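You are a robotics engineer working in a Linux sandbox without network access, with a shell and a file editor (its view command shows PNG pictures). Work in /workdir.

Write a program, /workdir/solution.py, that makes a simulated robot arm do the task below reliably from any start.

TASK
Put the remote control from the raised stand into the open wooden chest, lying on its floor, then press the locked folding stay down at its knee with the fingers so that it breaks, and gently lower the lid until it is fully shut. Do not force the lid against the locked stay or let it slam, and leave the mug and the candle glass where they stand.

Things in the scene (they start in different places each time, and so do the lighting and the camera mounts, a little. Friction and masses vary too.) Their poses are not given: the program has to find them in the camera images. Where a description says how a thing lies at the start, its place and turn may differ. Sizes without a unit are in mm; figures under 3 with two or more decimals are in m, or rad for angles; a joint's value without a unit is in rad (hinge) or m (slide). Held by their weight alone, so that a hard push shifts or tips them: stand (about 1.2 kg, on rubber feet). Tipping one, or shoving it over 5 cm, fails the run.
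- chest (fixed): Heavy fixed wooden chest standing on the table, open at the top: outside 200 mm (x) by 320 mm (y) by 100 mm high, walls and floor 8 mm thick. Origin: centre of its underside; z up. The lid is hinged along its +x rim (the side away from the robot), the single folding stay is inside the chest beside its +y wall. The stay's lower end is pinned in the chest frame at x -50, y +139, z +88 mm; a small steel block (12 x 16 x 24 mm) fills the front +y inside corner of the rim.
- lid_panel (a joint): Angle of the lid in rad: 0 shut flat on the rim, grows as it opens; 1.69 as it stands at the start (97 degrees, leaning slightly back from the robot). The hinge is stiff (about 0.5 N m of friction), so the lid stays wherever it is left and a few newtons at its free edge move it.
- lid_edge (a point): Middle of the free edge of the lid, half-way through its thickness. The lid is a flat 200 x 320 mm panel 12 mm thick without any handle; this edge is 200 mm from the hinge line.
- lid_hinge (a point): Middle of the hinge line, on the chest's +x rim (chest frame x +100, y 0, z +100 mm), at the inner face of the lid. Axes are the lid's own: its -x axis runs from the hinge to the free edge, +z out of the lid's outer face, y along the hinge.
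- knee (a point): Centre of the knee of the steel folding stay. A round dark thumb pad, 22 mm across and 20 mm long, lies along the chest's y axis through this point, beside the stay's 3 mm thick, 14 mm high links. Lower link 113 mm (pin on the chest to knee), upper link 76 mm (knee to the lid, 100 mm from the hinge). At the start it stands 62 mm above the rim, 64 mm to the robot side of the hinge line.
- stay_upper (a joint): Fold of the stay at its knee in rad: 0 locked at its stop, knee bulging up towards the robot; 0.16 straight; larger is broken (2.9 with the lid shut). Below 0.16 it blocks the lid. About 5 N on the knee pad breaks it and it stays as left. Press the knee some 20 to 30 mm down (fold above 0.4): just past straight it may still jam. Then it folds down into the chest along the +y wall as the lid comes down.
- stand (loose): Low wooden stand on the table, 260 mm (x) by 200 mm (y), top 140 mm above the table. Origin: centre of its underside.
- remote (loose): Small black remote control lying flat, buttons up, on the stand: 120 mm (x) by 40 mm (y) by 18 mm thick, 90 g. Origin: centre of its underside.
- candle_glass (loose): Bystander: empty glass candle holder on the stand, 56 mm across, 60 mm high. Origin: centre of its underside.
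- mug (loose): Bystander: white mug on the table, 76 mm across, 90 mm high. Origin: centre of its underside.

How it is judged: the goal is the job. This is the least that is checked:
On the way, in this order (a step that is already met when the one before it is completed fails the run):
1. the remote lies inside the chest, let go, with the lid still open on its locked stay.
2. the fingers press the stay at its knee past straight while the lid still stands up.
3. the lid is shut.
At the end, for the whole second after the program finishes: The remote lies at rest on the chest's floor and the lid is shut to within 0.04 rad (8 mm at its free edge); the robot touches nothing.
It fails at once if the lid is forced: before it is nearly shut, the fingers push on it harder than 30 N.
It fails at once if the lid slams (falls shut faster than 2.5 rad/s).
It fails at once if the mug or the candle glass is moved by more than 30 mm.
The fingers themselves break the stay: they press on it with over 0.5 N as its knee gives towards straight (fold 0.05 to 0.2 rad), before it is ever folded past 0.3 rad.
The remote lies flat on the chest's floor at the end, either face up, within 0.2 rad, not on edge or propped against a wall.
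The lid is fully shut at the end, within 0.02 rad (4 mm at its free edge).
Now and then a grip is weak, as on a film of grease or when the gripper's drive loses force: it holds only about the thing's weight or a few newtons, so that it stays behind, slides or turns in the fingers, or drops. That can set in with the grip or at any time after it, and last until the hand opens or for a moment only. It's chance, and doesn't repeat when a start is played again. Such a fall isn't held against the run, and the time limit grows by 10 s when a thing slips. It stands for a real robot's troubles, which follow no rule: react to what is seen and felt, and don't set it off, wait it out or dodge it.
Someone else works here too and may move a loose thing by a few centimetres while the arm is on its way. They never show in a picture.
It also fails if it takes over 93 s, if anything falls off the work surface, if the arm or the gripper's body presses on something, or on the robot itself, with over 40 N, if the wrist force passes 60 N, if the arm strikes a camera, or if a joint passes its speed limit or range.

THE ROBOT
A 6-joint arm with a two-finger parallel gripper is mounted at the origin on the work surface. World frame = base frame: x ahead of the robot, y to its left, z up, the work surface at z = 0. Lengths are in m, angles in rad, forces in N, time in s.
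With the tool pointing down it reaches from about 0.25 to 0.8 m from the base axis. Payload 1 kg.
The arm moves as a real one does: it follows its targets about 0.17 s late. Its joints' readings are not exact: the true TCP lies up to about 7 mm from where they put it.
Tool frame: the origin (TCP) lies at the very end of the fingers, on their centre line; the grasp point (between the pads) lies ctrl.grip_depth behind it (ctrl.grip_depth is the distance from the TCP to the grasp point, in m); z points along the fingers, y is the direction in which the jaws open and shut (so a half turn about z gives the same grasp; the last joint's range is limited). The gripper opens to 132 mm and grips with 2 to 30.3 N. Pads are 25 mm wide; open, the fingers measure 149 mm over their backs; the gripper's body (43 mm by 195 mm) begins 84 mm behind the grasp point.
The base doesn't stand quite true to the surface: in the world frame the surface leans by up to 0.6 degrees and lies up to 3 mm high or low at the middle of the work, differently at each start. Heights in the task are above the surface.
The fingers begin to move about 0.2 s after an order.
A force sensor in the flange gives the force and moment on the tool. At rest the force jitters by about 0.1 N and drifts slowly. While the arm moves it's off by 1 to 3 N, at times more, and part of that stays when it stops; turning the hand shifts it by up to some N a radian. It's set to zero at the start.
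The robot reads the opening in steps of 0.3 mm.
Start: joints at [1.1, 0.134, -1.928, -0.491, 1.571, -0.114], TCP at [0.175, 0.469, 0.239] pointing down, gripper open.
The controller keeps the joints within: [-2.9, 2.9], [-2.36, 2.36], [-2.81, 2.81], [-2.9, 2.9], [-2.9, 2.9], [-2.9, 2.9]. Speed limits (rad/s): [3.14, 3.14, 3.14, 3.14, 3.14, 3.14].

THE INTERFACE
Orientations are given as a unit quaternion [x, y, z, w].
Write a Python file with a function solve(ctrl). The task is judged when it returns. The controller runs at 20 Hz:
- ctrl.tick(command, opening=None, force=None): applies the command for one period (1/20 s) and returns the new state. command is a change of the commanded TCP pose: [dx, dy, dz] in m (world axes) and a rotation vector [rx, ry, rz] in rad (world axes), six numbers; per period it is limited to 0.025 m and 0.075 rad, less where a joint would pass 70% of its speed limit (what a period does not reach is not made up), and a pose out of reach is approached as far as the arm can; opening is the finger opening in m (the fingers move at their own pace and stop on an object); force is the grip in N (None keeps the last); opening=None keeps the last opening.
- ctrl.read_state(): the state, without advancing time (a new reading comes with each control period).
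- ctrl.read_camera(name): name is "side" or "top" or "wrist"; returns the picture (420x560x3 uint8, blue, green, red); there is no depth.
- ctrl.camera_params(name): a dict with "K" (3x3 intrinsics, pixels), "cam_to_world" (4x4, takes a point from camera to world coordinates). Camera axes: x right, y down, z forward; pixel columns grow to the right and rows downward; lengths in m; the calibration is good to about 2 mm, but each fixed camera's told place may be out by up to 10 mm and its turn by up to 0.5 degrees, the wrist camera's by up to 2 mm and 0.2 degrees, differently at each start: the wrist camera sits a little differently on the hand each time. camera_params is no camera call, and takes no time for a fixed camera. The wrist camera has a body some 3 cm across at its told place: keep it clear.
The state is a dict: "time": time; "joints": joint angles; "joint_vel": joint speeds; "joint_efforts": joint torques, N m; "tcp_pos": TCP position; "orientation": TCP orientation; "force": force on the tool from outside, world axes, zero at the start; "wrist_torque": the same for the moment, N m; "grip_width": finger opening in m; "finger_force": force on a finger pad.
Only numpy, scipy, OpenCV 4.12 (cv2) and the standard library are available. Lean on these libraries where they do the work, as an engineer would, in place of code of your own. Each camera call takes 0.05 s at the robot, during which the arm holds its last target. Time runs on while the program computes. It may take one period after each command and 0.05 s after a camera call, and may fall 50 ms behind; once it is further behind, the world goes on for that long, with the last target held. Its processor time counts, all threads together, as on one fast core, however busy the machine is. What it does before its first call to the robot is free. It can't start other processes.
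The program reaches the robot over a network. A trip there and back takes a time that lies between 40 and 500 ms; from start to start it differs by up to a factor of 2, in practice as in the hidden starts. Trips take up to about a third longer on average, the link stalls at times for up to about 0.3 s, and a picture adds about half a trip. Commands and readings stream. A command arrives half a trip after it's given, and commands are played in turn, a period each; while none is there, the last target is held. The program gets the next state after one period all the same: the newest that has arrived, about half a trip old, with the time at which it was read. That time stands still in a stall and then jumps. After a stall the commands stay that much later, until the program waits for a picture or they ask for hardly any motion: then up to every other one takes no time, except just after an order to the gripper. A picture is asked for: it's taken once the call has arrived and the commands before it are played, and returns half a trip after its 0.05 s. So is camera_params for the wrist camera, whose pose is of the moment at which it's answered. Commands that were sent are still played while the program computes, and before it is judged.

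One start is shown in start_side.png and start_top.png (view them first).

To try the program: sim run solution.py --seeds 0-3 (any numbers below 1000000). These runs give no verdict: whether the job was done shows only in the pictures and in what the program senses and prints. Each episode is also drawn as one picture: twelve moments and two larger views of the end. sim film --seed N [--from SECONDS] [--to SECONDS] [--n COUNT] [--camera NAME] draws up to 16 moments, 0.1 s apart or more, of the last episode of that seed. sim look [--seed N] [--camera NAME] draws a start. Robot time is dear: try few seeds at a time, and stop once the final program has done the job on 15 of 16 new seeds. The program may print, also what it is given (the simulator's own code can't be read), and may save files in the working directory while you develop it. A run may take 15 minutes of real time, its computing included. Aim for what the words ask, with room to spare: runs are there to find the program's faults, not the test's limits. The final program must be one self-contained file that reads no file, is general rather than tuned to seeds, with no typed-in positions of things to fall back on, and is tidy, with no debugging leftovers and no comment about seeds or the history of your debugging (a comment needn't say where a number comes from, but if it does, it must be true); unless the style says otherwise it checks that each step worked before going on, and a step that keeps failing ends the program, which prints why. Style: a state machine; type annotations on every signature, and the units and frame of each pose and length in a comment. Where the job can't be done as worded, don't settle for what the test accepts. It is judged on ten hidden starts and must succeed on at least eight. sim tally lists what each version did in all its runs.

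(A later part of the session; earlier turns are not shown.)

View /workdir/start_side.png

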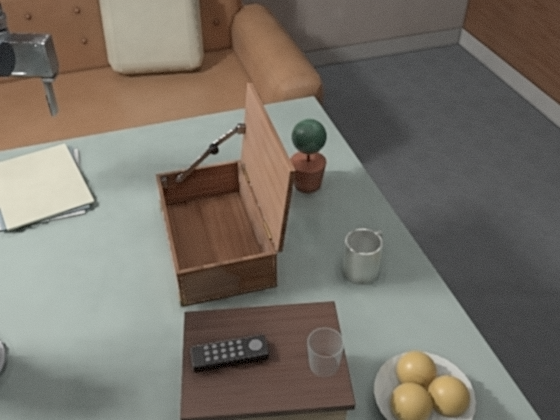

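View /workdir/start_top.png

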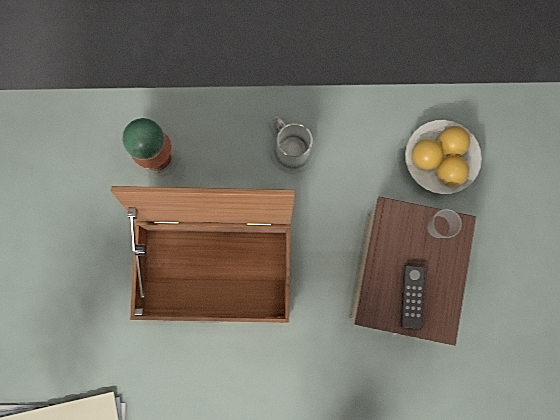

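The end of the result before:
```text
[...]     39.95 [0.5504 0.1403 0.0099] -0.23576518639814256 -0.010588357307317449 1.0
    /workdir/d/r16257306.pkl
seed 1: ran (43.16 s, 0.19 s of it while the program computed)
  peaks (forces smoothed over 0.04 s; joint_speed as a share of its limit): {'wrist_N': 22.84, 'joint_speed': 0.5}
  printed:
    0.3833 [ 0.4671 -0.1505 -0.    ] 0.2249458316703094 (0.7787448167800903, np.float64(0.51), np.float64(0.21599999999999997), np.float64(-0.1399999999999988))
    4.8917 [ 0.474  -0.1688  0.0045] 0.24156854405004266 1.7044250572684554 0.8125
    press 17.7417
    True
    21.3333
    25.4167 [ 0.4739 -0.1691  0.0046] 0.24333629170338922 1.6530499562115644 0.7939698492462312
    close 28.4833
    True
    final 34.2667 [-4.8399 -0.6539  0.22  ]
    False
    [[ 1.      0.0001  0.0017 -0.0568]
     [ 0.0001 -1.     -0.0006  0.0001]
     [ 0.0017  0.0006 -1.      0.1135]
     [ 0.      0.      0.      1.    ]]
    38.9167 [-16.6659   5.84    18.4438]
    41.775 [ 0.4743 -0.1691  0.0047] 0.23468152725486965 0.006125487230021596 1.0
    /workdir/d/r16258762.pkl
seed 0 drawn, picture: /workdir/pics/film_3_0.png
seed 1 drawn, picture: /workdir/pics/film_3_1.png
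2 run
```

```bash
cd /workdir; cat > ld.py <<'E'
import pickle,time,glob,sys
from p_all import *
cv2.setNumThreads(1)
np.set_printoptions(precision=4,suppress=True,linewidth=170)
def draw(v,boxes,im,col=(0,255,0)):
    for b in boxes:
        c=v.project(b.corners())
        for i in range(8):
            for j in (1,2,4):
                if i&j==0: cv2.line(im,tuple((c[i]*16).astype(int)),tuple((c[i|j]*16).astype(int)),col,1,cv2.LINE_AA,4)
def load(f):
    D=pickle.load(open(f,'rb'))
    return D['log'],[View(v['image'],v['K'],v['pose'],hand_boxes(v['tool'],v['width'])) for v in D['views']],D['views']
def mont(out,n,f='m1.png'):
    while len(out)%n: out.append(out[0]*0)
    cv2.imwrite(f,np.vstack([np.hstack(out[i:i+n]) for i in range(0,len(out),n)]))
E
cat p1_base.py p2_vision.py > p_all.py
cat > t3.py <<'E'
from ld import *
for n,(f,c) in enumerate((('d/r16257306.pkl',make_pose((.5507,.1399,.0088),-.2369)),('d/r16258762.pkl',make_pose((.474,-.1688,.0045),.2416)))):
    log,V,M=load(f);out=[]
    for i,v in enumerate(V[1:]):
        im=v.image.copy(); draw(v,chest_boxes(c,1.69 if i<11 and i!=10 else (0 if i>10 else 1.63))+[Box(c@make_pose(KNEE),np.array([.011,.01,.011]))],im);draw(v,v.occluders[:2],im,(255,0,0)); out.append(im)
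    mont(out[:12],3,f'm{n+1}.png')
    import matplotlib; matplotlib.use('Agg'); import matplotlib.pyplot as plt
    t=np.array([s['time'] for _,_,s in log]);F=np.array([s['force'] for _,_,s in log])@c[:3,:3];P=transform(np.linalg.inv(c),np.array([s['tcp_pos'] for _,_,s in log]))
    C=transform(np.linalg.inv(c),log[0][2]['tcp_pos']+np.cumsum([l[0][:3] for l in log],0))
    fig,ax=plt.subplots(3,figsize=(18,10));ax[0].plot(t,F);ax[1].plot(t,P);ax[2].plot(t,P-C);ax[2].set_ylim(-.01,.01);[a.grid() for a in ax];plt.tight_layout();plt.savefig(f'g{n+1}.png')
E
python3 t3.py
```

View /workdir/m1.png

```text
Traceback (most recent call last):
  File "/workdir/t3.py", line 7, in <module>
    import matplotlib; matplotlib.use('Agg'); import matplotlib.pyplot as plt
    ^^^^^^^^^^^^^^^^^
ModuleNotFoundError: No module named 'matplotlib'
```

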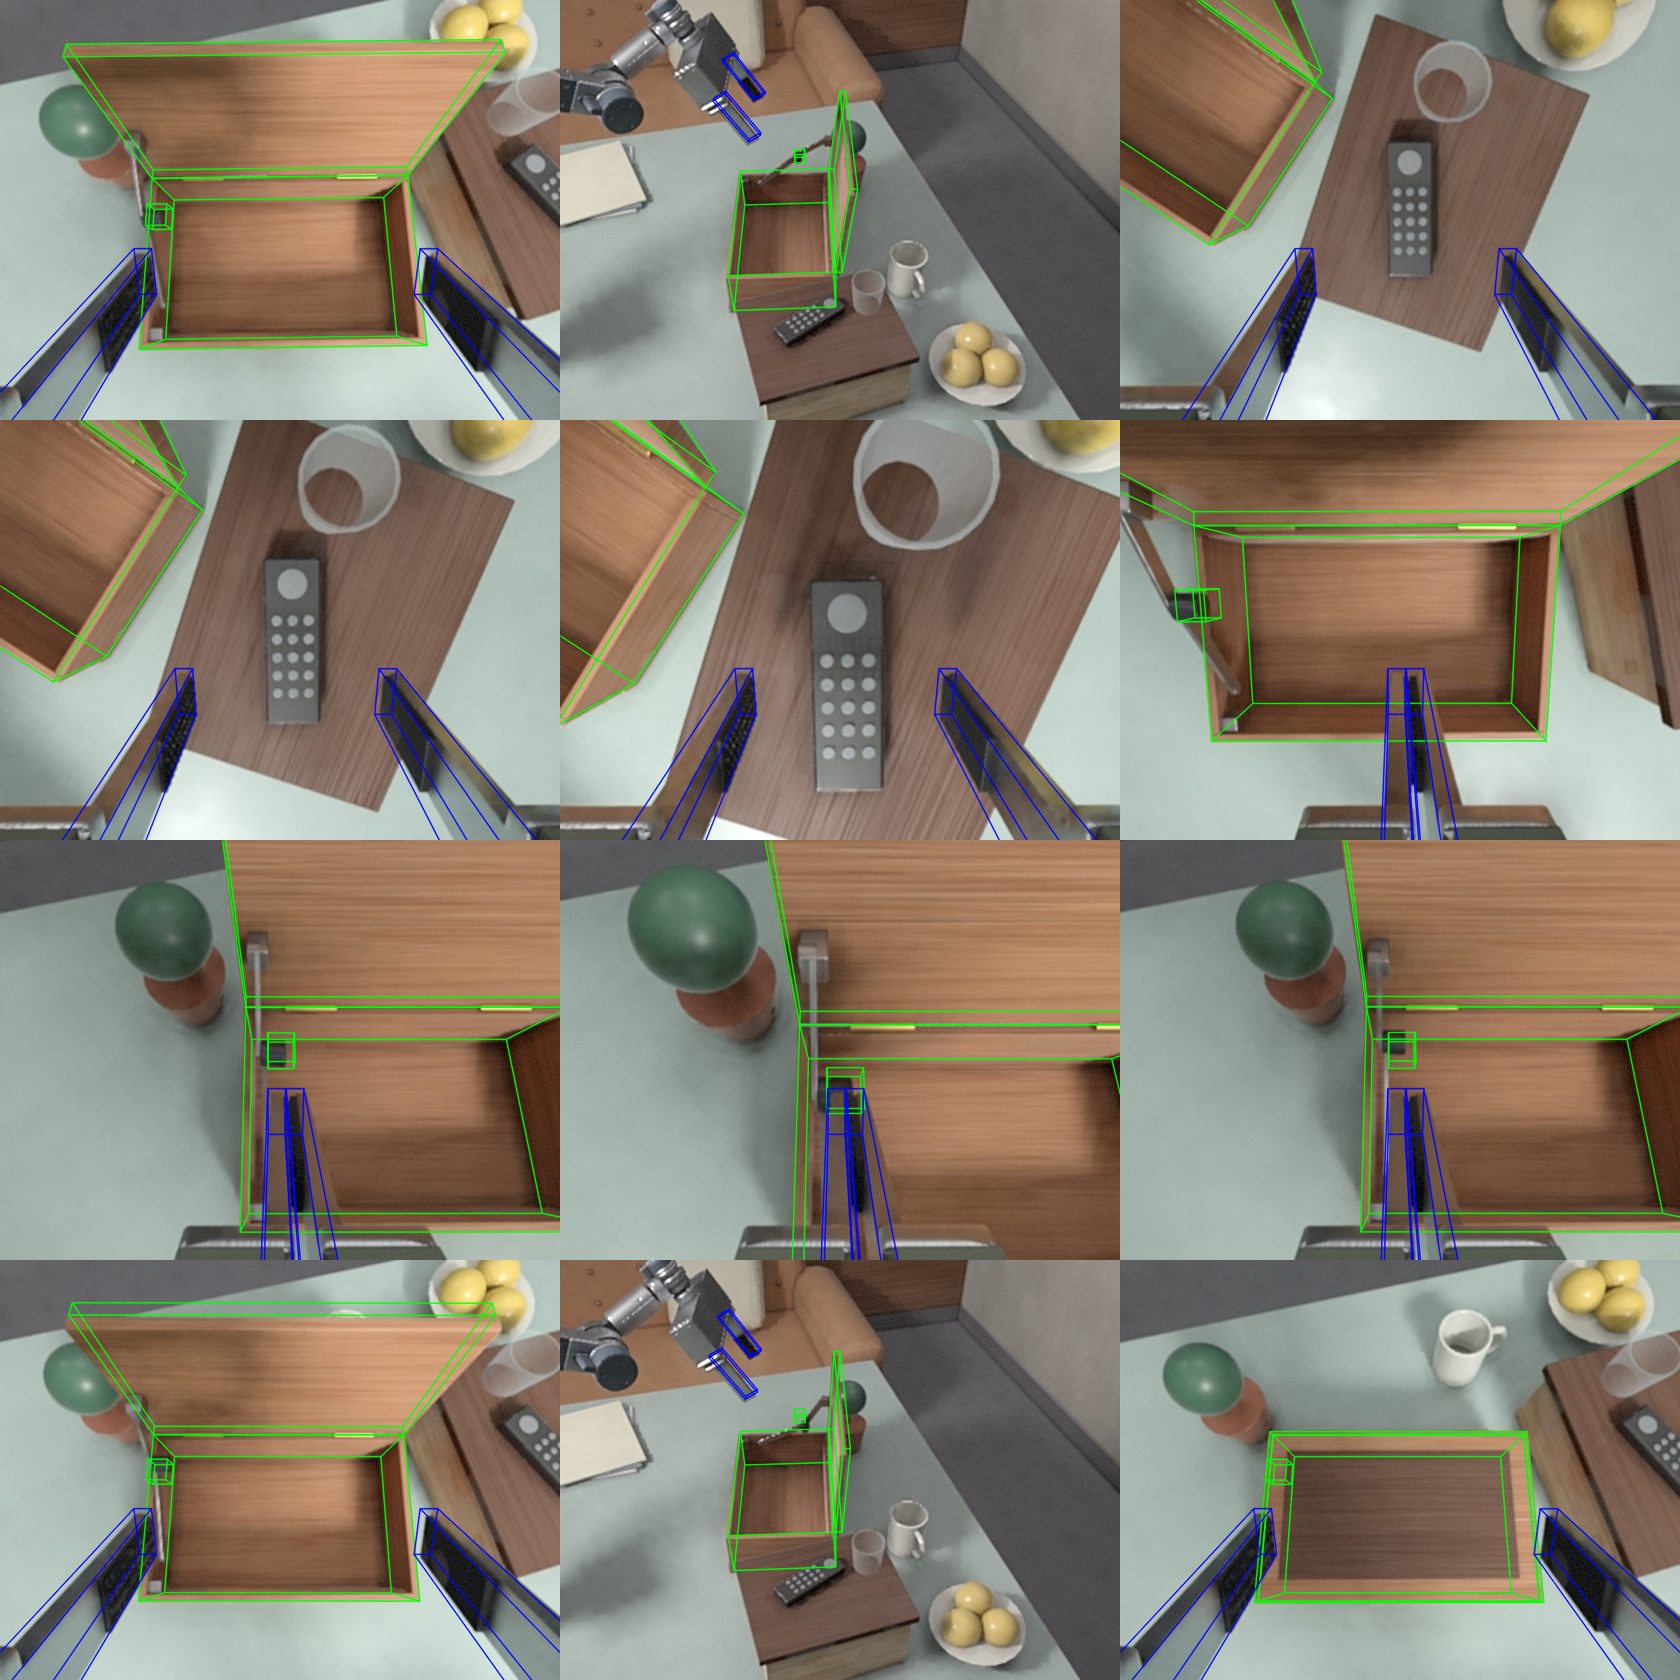

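```bash
cd /workdir; cat > t3.py <<'E'
from ld import *
for n,(f,c,W) in enumerate((('d/r16257306.pkl',make_pose((.5507,.1399,.0088),-.2369),((15.2,18.9),(25.7,37.5))),('d/r16258762.pkl',make_pose((.474,-.1688,.0045),.2416),((17.7,21.4),(28.4,39))))):
    log,V,M=load(f);out=[]
    for i,v in enumerate(V[1:]):
        im=v.image.copy(); draw(v,chest_boxes(c,1.69 if i<11 and i!=10 else (0 if i>10 else 1.63))+[Box(c@make_pose((.036,.133,.162)),np.array([.011,.01,.011]))],im);draw(v,v.occluders[:2],im,(255,0,0)); out.append(im)
    mont(out[:12],3,f'm{n+1}.png')
    t=np.array([s['time'] for _,_,s in log]);F=np.array([s['force'] for _,_,s in log])@c[:3,:3];P=transform(np.linalg.inv(c),np.array([s['tcp_pos'] for _,_,s in log]))
    C=transform(np.linalg.inv(c),log[0][2]['tcp_pos']+np.cumsum([l[0][:3] for l in log],0))
    for a,b in W:
        print()
        for i in np.where((t>a)&(t<b))[0][::4]: print('%.2f'%t[i],F[i].round(1),(P[i]*1e3).round(1),((P[i]-C[i])*1e3).round(1))
E
python3 t3.py
```

View /workdir/m2.png

```text

15.32 [ 7.2 -6.9  4.8] [ 21.9 127.4 183.4] [-0.   0.3  0.7]
15.51 [ 7.2 -7.1  4.7] [ 21.9 127.4 183.2] [-0.9  0.3  1.8]
15.73 [ 7.8 -6.7  5. ] [ 22.3 127.3 182.8] [-2.2  0.2  3.8]
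15.92 [ 7.1 -6.4  4.4] [ 23.5 127.2 180.9] [-2.6  0.1  4.4]
16.12 [ 7.2 -6.4  4.5] [ 25.1 127.2 178.5] [-2.7  0.1  4.4]
16.32 [ 6.9 -6.8  5.1] [ 26.8 127.3 176.1] [-2.7  0.2  4.5]
16.52 [ 7.2 -6.3  4.8] [ 28.4 127.3 173.6] [-2.7  0.2  4.5]
16.72 [ 5.  -6.4  6.2] [ 30.  127.3 171.4] [-2.9  0.2  4.7]
16.93 [ 6.2 -8.   6.8] [ 31.8 127.3 169.5] [-2.7  0.2  5.3]
17.12 [ 6.8 -7.5  8.7] [ 33.8 127.3 167.4] [-2.4  0.2  5.6]
17.31 [ 7.6 -7.5  8.5] [ 35.6 127.3 165.4] [-2.3  0.2  6.1]
17.53 [ 8.  -7.7  8.3] [ 37.1 127.4 162.2] [-2.5  0.3  5.3]
17.73 [ 7.2 -7.2  9.6] [ 38.8 127.4 160.1] [-2.4  0.3  5.7]
17.90 [ 7.5 -6.7 10.2] [ 40.4 127.4 158.1] [-2.6  0.3  6.2]
18.12 [ 7.5 -7.2 11.3] [ 42.3 127.5 155.5] [-2.3  0.4  6.1]
18.32 [ 7.  -8.2 11.6] [ 44.  127.5 153.3] [-2.3  0.4  6.2]
18.50 [ 6.2 -8.6 12.4] [ 45.5 127.5 151.1] [-1.3  0.4  4.7]
18.73 [ 5.2 -8.3 12.4] [ 46.8 127.5 149. ] [0.1 0.4 2.6]

25.71 [ 8.  -6.9  0.4] [147.5   0.  269.7] [ 0.2 -0.1  1.1]
25.78 [ 8.4 -6.5  0.7] [147.6   0.1 269.7] [15.8 -0.   0.3]
26.10 [ 8.3 -6.8  1.2] [147.5   0.  269.3] [23.1 -0.1 -0.8]
26.31 [ 8.4 -6.9 -1.3] [133.7  -1.2 264.2] [19.9 -1.3 -6.2]
26.51 [13.2 -7.3 -4.7] [124.9  -0.9 268. ] [21.7 -1.  -2.2]
26.71 [12.8 -8.  -4.5] [114.1  -0.3 270.4] [21.5 -0.4  1.1]
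26.88 [12.2 -8.8 -3.9] [104.6  -0.  270.8] [22.5 -0.1  3. ]
26.92 [12.8 -8.4 -4.1] [102.8  -0.  270.7] [31.1 -0.1  5.1]
27.29 [13.2 -8.5 -3.2] [ 85.5   0.3 269.2] [24.   0.2  6.5]
27.51 [13.  -7.7 -0.2] [ 77.5   0.3 267.7] [26.   0.2  8.5]
27.70 [12.2 -8.6 -0.7] [ 67.4   0.4 265.3] [25.7  0.3 10.2]
27.90 [12.2 -8.6  0.6] [ 57.3   0.4 262.2] [25.1  0.3 11.8]
28.09 [12.  -7.9  1.5] [ 47.8   0.5 258.6] [24.8  0.4 13.5]
28.27 [ 9.9 -8.2  2.1] [ 39.3   0.5 254.8] [25.1  0.4 15.5]
28.42 [ 9.6 -8.1  3.8] [ 32.1   0.6 251.1] [26.5  0.5 18.3]
28.67 [ 9.9 -7.   3.9] [ 20.6   0.6 244.2] [23.   0.5 18.3]
28.91 [ 8.6 -7.3  4.5] [ 11.4   0.7 237.8] [21.4  0.6 19.3]
29.12 [ 9.2 -6.1  4.4] [  3.4   0.7 231.4] [20.5  0.6 20.7]
29.29 [ 8.2 -6.1  3.7] [ -3.7   0.7 225.2] [20.1  0.6 22.8]
29.48 [ 8.8 -4.6  3.1] [-10.9   0.7 218. ] [19.   0.6 24.3]
29.68 [ 8.7 -4.4  1.9] [-17.9   0.6 210.1] [17.5  0.5 25.4]
29.90 [ 8.9 -3.8  1.4] [-25.    0.5 201.1] [15.4  0.4 25.8]
30.10 [ 9.6 -5.3  2.2] [-30.8   0.3 192.8] [14.   0.2 27.1]
30.15 [ 9.8 -5.   1.9] [-32.1   0.2 190.8] [16.5  0.1 35.1]
30.50 [ 8.5 -5.6  2. ] [-41.1   0.  175.3] [10.6 -0.1 29.7]
30.69 [ 6.7 -6.   2.8] [-45.6   0.1 164.7] [ 8.7  0.  29.4]
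30.91 [ 7.1 -6.8  2.4] [-49.4   0.1 153.8] [ 6.6  0.  28.4]
31.11 [ 7.1 -6.5  1.5] [-52.3   0.2 143.6] [ 4.1  0.1 21.3]
31.28 [ 7.8 -5.1  0.6] [-54.4   0.2 134.5] [ 2.1  0.1 12.3]
31.52 [ 8.1 -6.2  1. ] [-56.2   0.1 124.4] [ 0.3 -0.   2.2]
31.67 [ 7.9 -6.6  0.7] [-56.4   0.1 122.8] [ 0.1 -0.   0.5]
31.82 [ 7.9 -6.9  1. ] [-56.4   0.1 122.8] [0.1 0.  0.6]
32.07 [ 8.3 -6.8  0.4] [-56.4   0.2 122.8] [0.1 0.1 1.2]
32.31 [ 8.4 -7.   0.5] [-56.4   0.3 122.5] [0.2 0.2 1.5]
32.50 [ 8.1 -6.2  0.7] [-56.4   0.3 122. ] [0.2 0.2 1.6]
32.72 [ 8.3 -6.7  0.8] [-56.5   0.3 121.4] [0.1 0.2 1.5]
32.91 [ 7.9 -6.7  0.8] [-56.5   0.3 120.8] [0.1 0.2 1.5]
33.10 [ 7.7 -6.3  1.4] [-56.6   0.3 120.2] [0.1 0.2 1.5]
33.27 [ 8.3 -6.2  0.9] [-56.7   0.3 119.7] [0.  0.2 1.6]
33.48 [ 7.8 -6.1  1. ] [-56.7   0.3 119. ] [0.  0.2 1.6]
33.69 [ 7.7 -6.2  0.5] [-56.7   0.3 118.4] [0.1 0.2 1.6]
33.89 [ 8.  -6.7  1.1] [-56.7   0.3 117.8] [0.1 0.2 1.6]
34.10 [ 7.9 -6.7  0.7] [-56.7   0.3 117.2] [0.1 0.2 1.6]
34.32 [ 8.1 -6.7  0.3] [-56.8   0.3 116.6] [0.1 0.2 1.5]
34.39 [ 8.  -6.8  0.6] [-56.8   0.3 116.4] [0.1 0.2 1.9]
34.69 [ 8.1 -6.5  1.1] [-56.8   0.2 115.5] [0.1 0.1 1.6]
34.91 [ 8.1 -6.5  1. ] [-56.8   0.2 115. ] [0.1 0.1 1.7]
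35.08 [ 8.6 -7.   0.7] [-56.9   0.4 114.5] [0.1 0.3 1.8]
35.28 [ 8.1 -6.7  0.6] [-57.    0.4 113.9] [0.1 0.3 1.8]
35.51 [ 8.3 -6.8  0.6] [-57.    0.4 113.2] [0.1 0.3 1.7]
35.72 [ 8.  -6.6  0.5] [-57.    0.4 112.6] [0.1 0.3 1.7]
35.90 [ 7.7 -6.9  1.1] [-57.1   0.4 112.1] [0.1 0.3 1.7]
36.11 [ 7.8 -6.6  1.1] [-57.1   0.3 111.4] [0.1 0.2 1.7]
36.31 [ 5.4 -7.6  4.7] [-57.1   0.4 111. ] [0.1 0.3 1.9]
36.50 [ 1.1 -9.4 10.3] [-57.1   0.4 111. ] [0.2 0.3 2.1]
36.71 [ -3.6 -11.7  16.1] [-57.    0.4 110.9] [0.2 0.3 2.1]
36.91 [ -5.  -12.4  18.3] [-57.    0.4 110.9] [0.2 0.3 2. ]
37.10 [ -4.9 -12.5  18.7] [-57.    0.4 110.9] [0.2 0.3 2. ]
37.28 [ -5.3 -12.3  18.5] [-57.    0.4 110.9] [0.2 0.3 2. ]

17.79 [-6.8  1.1 -2.4] [ 22.  127.2 183.2] [0.1 0.2 0.5]
17.98 [-6.8  1.1 -2.4] [ 22.  127.2 183.2] [-0.7  0.2  1.7]
18.19 [-6.8  0.8 -1.9] [ 22.2 127.2 183. ] [-2.3  0.1  4. ]
18.36 [-7.   0.7 -2. ] [ 23.  127.2 181.8] [-3.1  0.1  5.3]
18.57 [-7.2  0.7 -2.4] [ 24.7 127.2 179.1] [-3.1  0.1  5. ]
18.78 [-7.3  0.8 -2.3] [ 26.5 127.2 176.6] [-3.   0.1  5. ]
18.97 [-6.9  0.  -2.3] [ 28.  127.2 174.4] [-3.1  0.1  5.2]
19.17 [-7.4 -0.2 -2. ] [ 29.7 127.2 172. ] [-3.2  0.1  5.3]
19.38 [-6.3  0.2 -2.4] [ 31.5 127.2 169.4] [-3.1  0.1  5.1]
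19.57 [-8.1  0.7  0. ] [ 33.2 127.1 167.5] [-3.   0.1  5.7]
19.79 [-6.9  0.4  1. ] [ 35.4 127.1 165.1] [-2.5  0.1  5.8]
19.98 [-6.8  0.6  1.4] [ 36.9 127.  162.5] [-2.7 -0.   5.6]
20.18 [-6.5  0.8  2.2] [ 38.3 127.  159.9] [-3.  -0.   5.5]
20.35 [-6.1  0.3  2.5] [ 39.9 127.  158. ] [-3.  -0.   6.1]
20.57 [-6.3 -0.   3.5] [ 41.9 127.  155.4] [-2.7 -0.1  6. ]
20.78 [-7.  -0.3  4.7] [ 43.7 127.  153.1] [-2.6 -0.1  6. ]
20.95 [-7.4  0.1  4.4] [ 45.1 126.9 151.1] [-1.7 -0.1  4.7]
21.19 [-7.3  0.2  4.8] [ 46.9 126.9 148.5] [ 0.1 -0.1  2.1]
21.39 [-7.8  0.4  5.2] [ 47.3 126.9 147.8] [ 0.9 -0.1  1. ]

28.44 [-4.7 -0.1  0.2] [153.6   0.2 268.3] [0.2 0.1 1. ]
28.63 [-4.9  0.1  0.2] [153.6   0.1 268.1] [16.7  0.  -0.6]
28.83 [-3.5  1.  -0.1] [151.9   1.  266.3] [24.2  1.  -3.6]
29.04 [ 0.4  2.1 -4.4] [137.3   3.1 266. ] [20.5  3.1 -4.4]
29.23 [-0.9  3.  -3.6] [127.9   1.7 269.4] [22.   1.6 -1. ]
29.43 [-0.2  3.3 -3. ] [117.3   1.1 270.7] [22.2  1.   1. ]
29.58 [ 0.7  2.6 -3.4] [108.7   1.1 270.7] [24.3  1.   2.5]
29.80 [-0.6  2.8 -3.2] [ 97.    0.9 270.2] [23.3  0.8  4.2]
30.02 [-0.2  3.1 -1.7] [ 85.3   0.6 268.9] [22.   0.6  5.7]
30.23 [-0.6  4.1 -1.1] [ 73.6   0.4 266.7] [20.7  0.4  6.9]
30.43 [ 0.4  3.5 -0.2] [ 63.    0.3 263.8] [20.2  0.3  8.2]
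30.64 [-1.4  4.   0.7] [ 52.2   0.2 260. ] [19.1  0.1  9.1]
30.83 [-1.5  2.9  0.8] [ 42.5   0.1 255.9] [18.8  0.  10.4]
31.02 [-1.9  2.8 -0.4] [ 33.1   0.  251.3] [18.5 -0.  11.7]
31.24 [-1.7  3.   0.9] [ 22.8   0.  245.4] [16.9 -0.  12.3]
31.43 [-1.8  2.4  1.7] [ 14.2  -0.  239.6] [16.5 -0.1 13.6]
31.64 [-1.4  2.2  0.1] [  5.2  -0.  232.8] [15.3 -0.1 14.4]
31.82 [-2.1  2.2  1. ] [ -2.3  -0.  226.3] [15.1 -0.1 16. ]
32.03 [-2.   1.3  0.5] [-10.4  -0.  218.4] [13.7 -0.1 16.5]
32.23 [-2.8  1.   0.5] [-17.4  -0.  210.7] [13.  -0.1 17.7]
32.42 [-2.3  2.1  0.8] [-23.9  -0.  202.8] [12.1 -0.1 19.1]
32.64 [-2.1  0.7  0.5] [-30.7  -0.2 194.5] [10.3 -0.2 20.4]
32.84 [-5.   0.9  2.8] [-36.5  -0.2 184.6] [ 8.9 -0.2 20.4]
33.03 [-6.6  0.9  2.6] [-41.5  -0.2 174.2] [ 7.6 -0.2 20.2]
33.23 [-6.2  0.   3.1] [-45.8  -0.1 164. ] [ 6.5 -0.2 20.4]
33.43 [-6.2  0.6  2. ] [-49.4  -0.1 153.7] [ 5.3 -0.1 20.8]
33.63 [-5.4 -0.8  2.2] [-52.4  -0.  143.3] [ 3.9 -0.1 19.5]
33.83 [-4.7 -0.1  0.8] [-54.6   0.2 132.7] [ 1.8  0.1 10.4]
33.98 [-4.4 -0.5  0.3] [-55.9   0.5 125.6] [0.5 0.5 3.4]
34.22 [-5.   0.6  0.4] [-56.4   0.5 122.7] [0.1 0.5 0.4]
34.42 [-4.8  0.3  0.2] [-56.3   0.3 122.8] [0.2 0.2 0.6]
34.63 [-5.1  0.5  0.8] [-56.3   0.3 122.7] [0.2 0.2 1.1]
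34.81 [-4.9  0.8  0.8] [-56.2   0.2 122.6] [0.3 0.2 1.6]
35.03 [-4.9  0.   0.8] [-56.3   0.2 122.1] [0.3 0.1 1.6]
35.22 [-5.   0.1  1. ] [-56.3   0.2 121.6] [0.3 0.1 1.7]
35.43 [-5.2  0.3  1.1] [-56.4   0.2 120.9] [0.2 0.2 1.6]
35.64 [-5.2  0.1  0.9] [-56.4   0.2 120.2] [0.2 0.2 1.5]
35.83 [-5.2  0.7  1. ] [-56.5   0.2 119.7] [0.2 0.2 1.6]
36.02 [-5.4  0.4  1. ] [-56.6   0.2 119.1] [0.2 0.2 1.6]
36.23 [-5.5  0.5  0.9] [-56.6   0.2 118.5] [0.2 0.2 1.6]
36.42 [-5.4  0.4  1. ] [-56.6   0.3 117.9] [0.2 0.2 1.6]
36.63 [-5.8  0.7  0.7] [-56.6   0.3 117.3] [0.2 0.2 1.6]
36.82 [-5.   0.7  0.4] [-56.7   0.1 116.7] [0.1 0.1 1.6]
37.04 [-5.5  0.2  0.9] [-56.8   0.1 116.1] [0.1 0.1 1.6]
37.23 [-5.7  0.4  0.9] [-56.8   0.2 115.5] [0.2 0.1 1.6]
37.42 [-5.2  0.5  0.8] [-56.8   0.2 115. ] [0.2 0.1 1.6]
37.63 [-5.1  0.3  0.7] [-56.8   0.2 114.3] [0.2 0.1 1.6]
37.81 [-5.1  0.3  0.9] [-56.8   0.2 113.8] [0.2 0.1 1.7]
38.02 [-8.6  3.3  6.9] [-56.8   0.1 113.5] [0.3 0.1 1.8]
38.24 [-13.    8.1  15.3] [-56.8   0.1 113.4] [0.3 0.1 1.7]
38.43 [-14.7   9.4  18.4] [-56.8   0.1 113.4] [0.3 0.1 1.7]
38.64 [-14.9   9.6  18.4] [-56.8   0.1 113.4] [0.3 0.1 1.7]
38.83 [-14.6   9.6  18.6] [-56.8   0.1 113.4] [0.3 0.1 1.7]
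38.92 [-14.8   9.7  18.4] [-56.8   0.1 113.4] [0.3 0.1 1.2]
```

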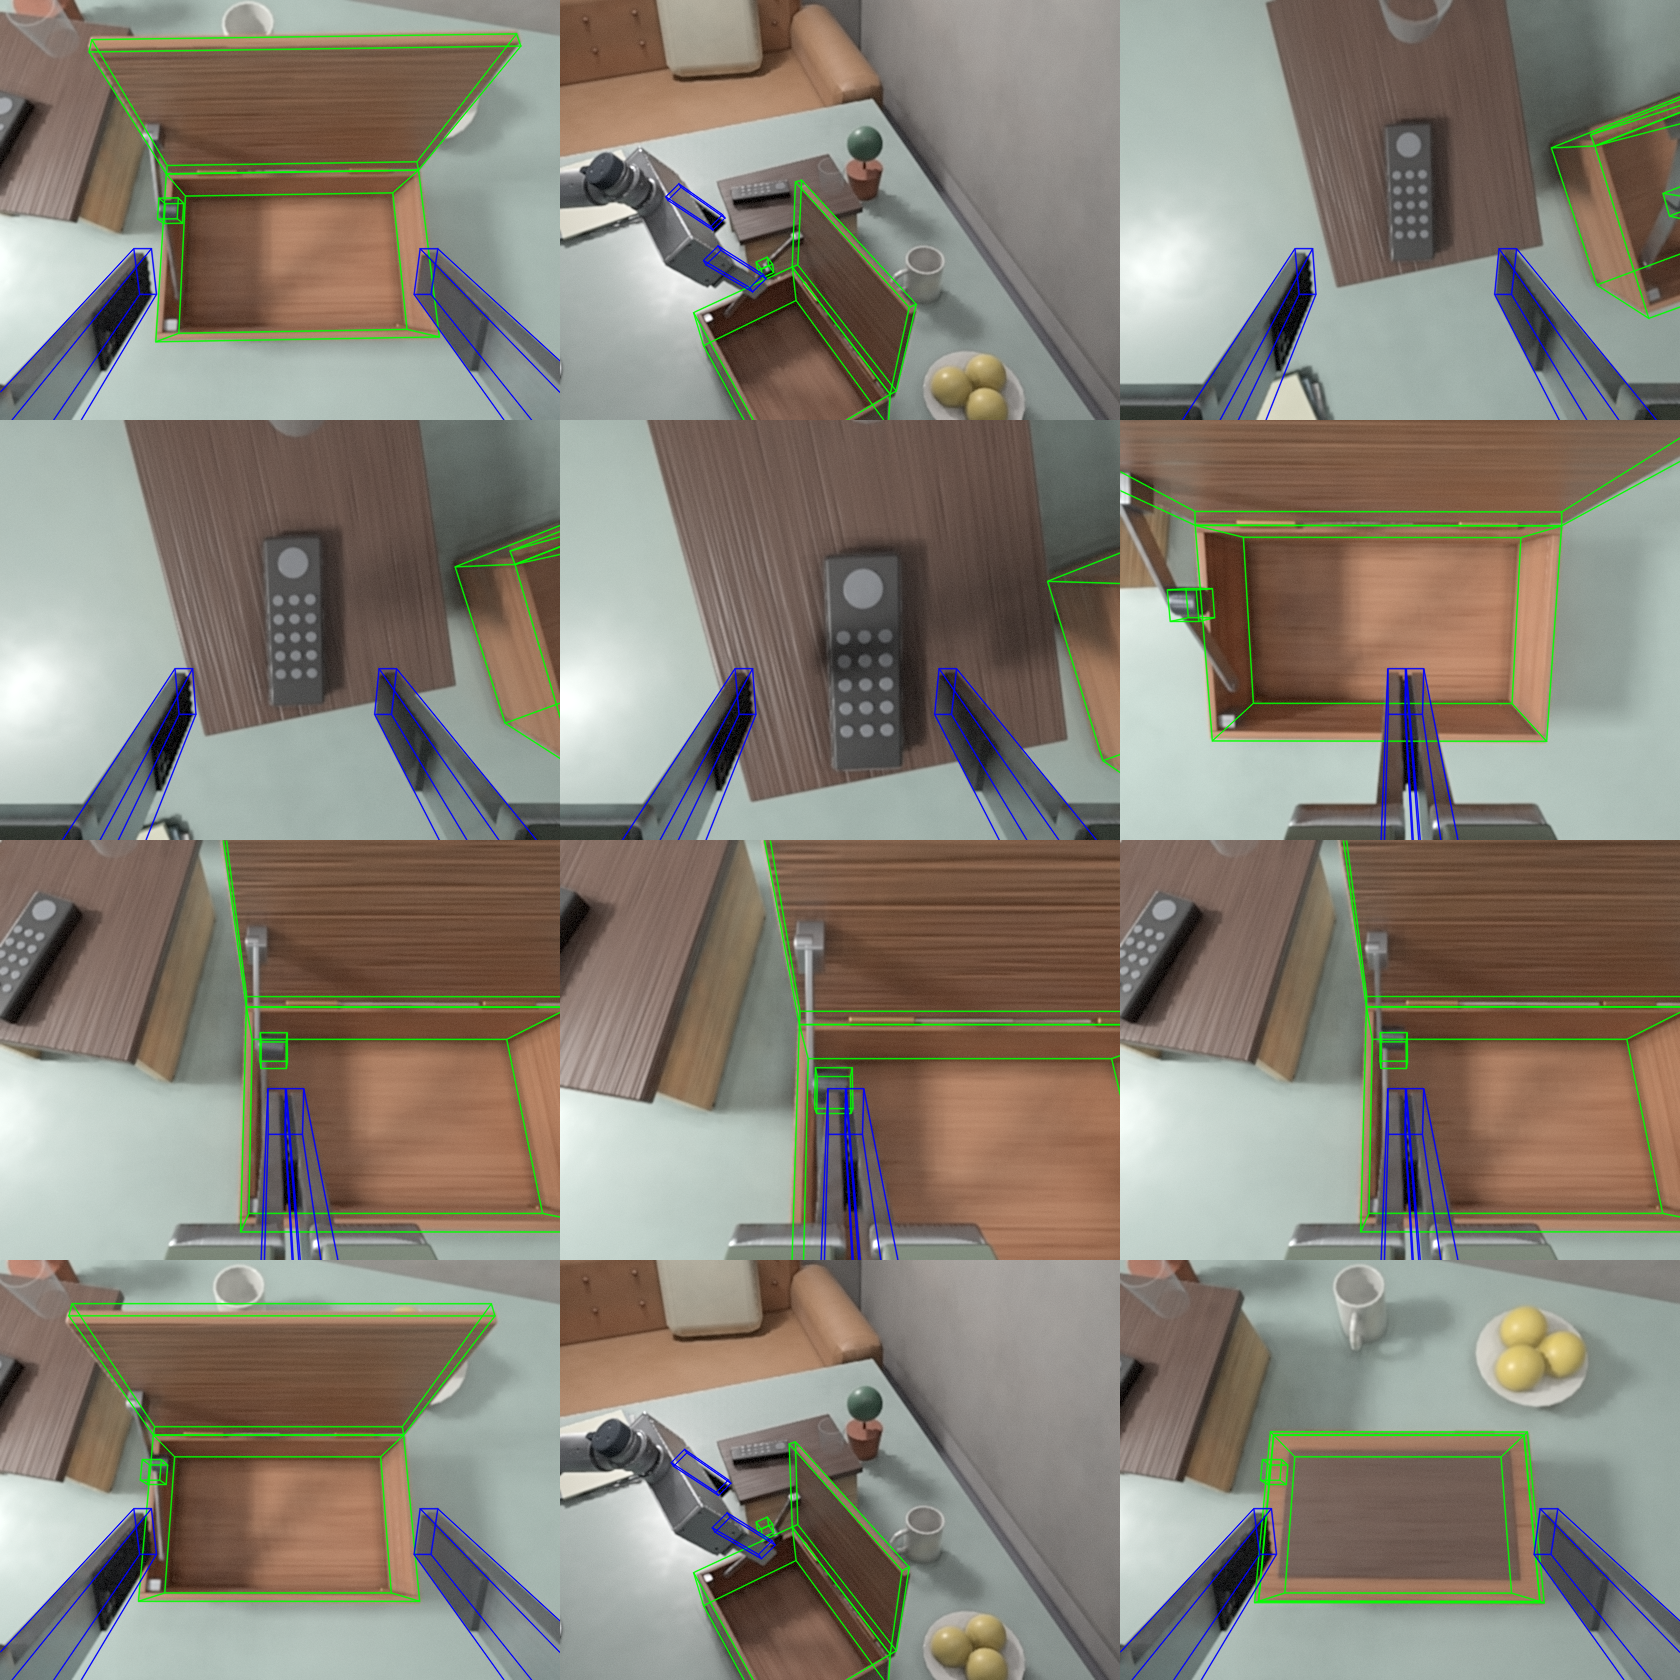

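```bash
cd /workdir; sim film --seed 1 --from 32.4 --to 35.4 --n 16 --camera side; sim film --seed 0 --from 29.6 --to 32.6 --n 16 --camera side
```

```text
picture: /workdir/pics/part_0_1.png
picture: /workdir/pics/part_1_0.png
```

View /workdir/pics/part_1_0.png

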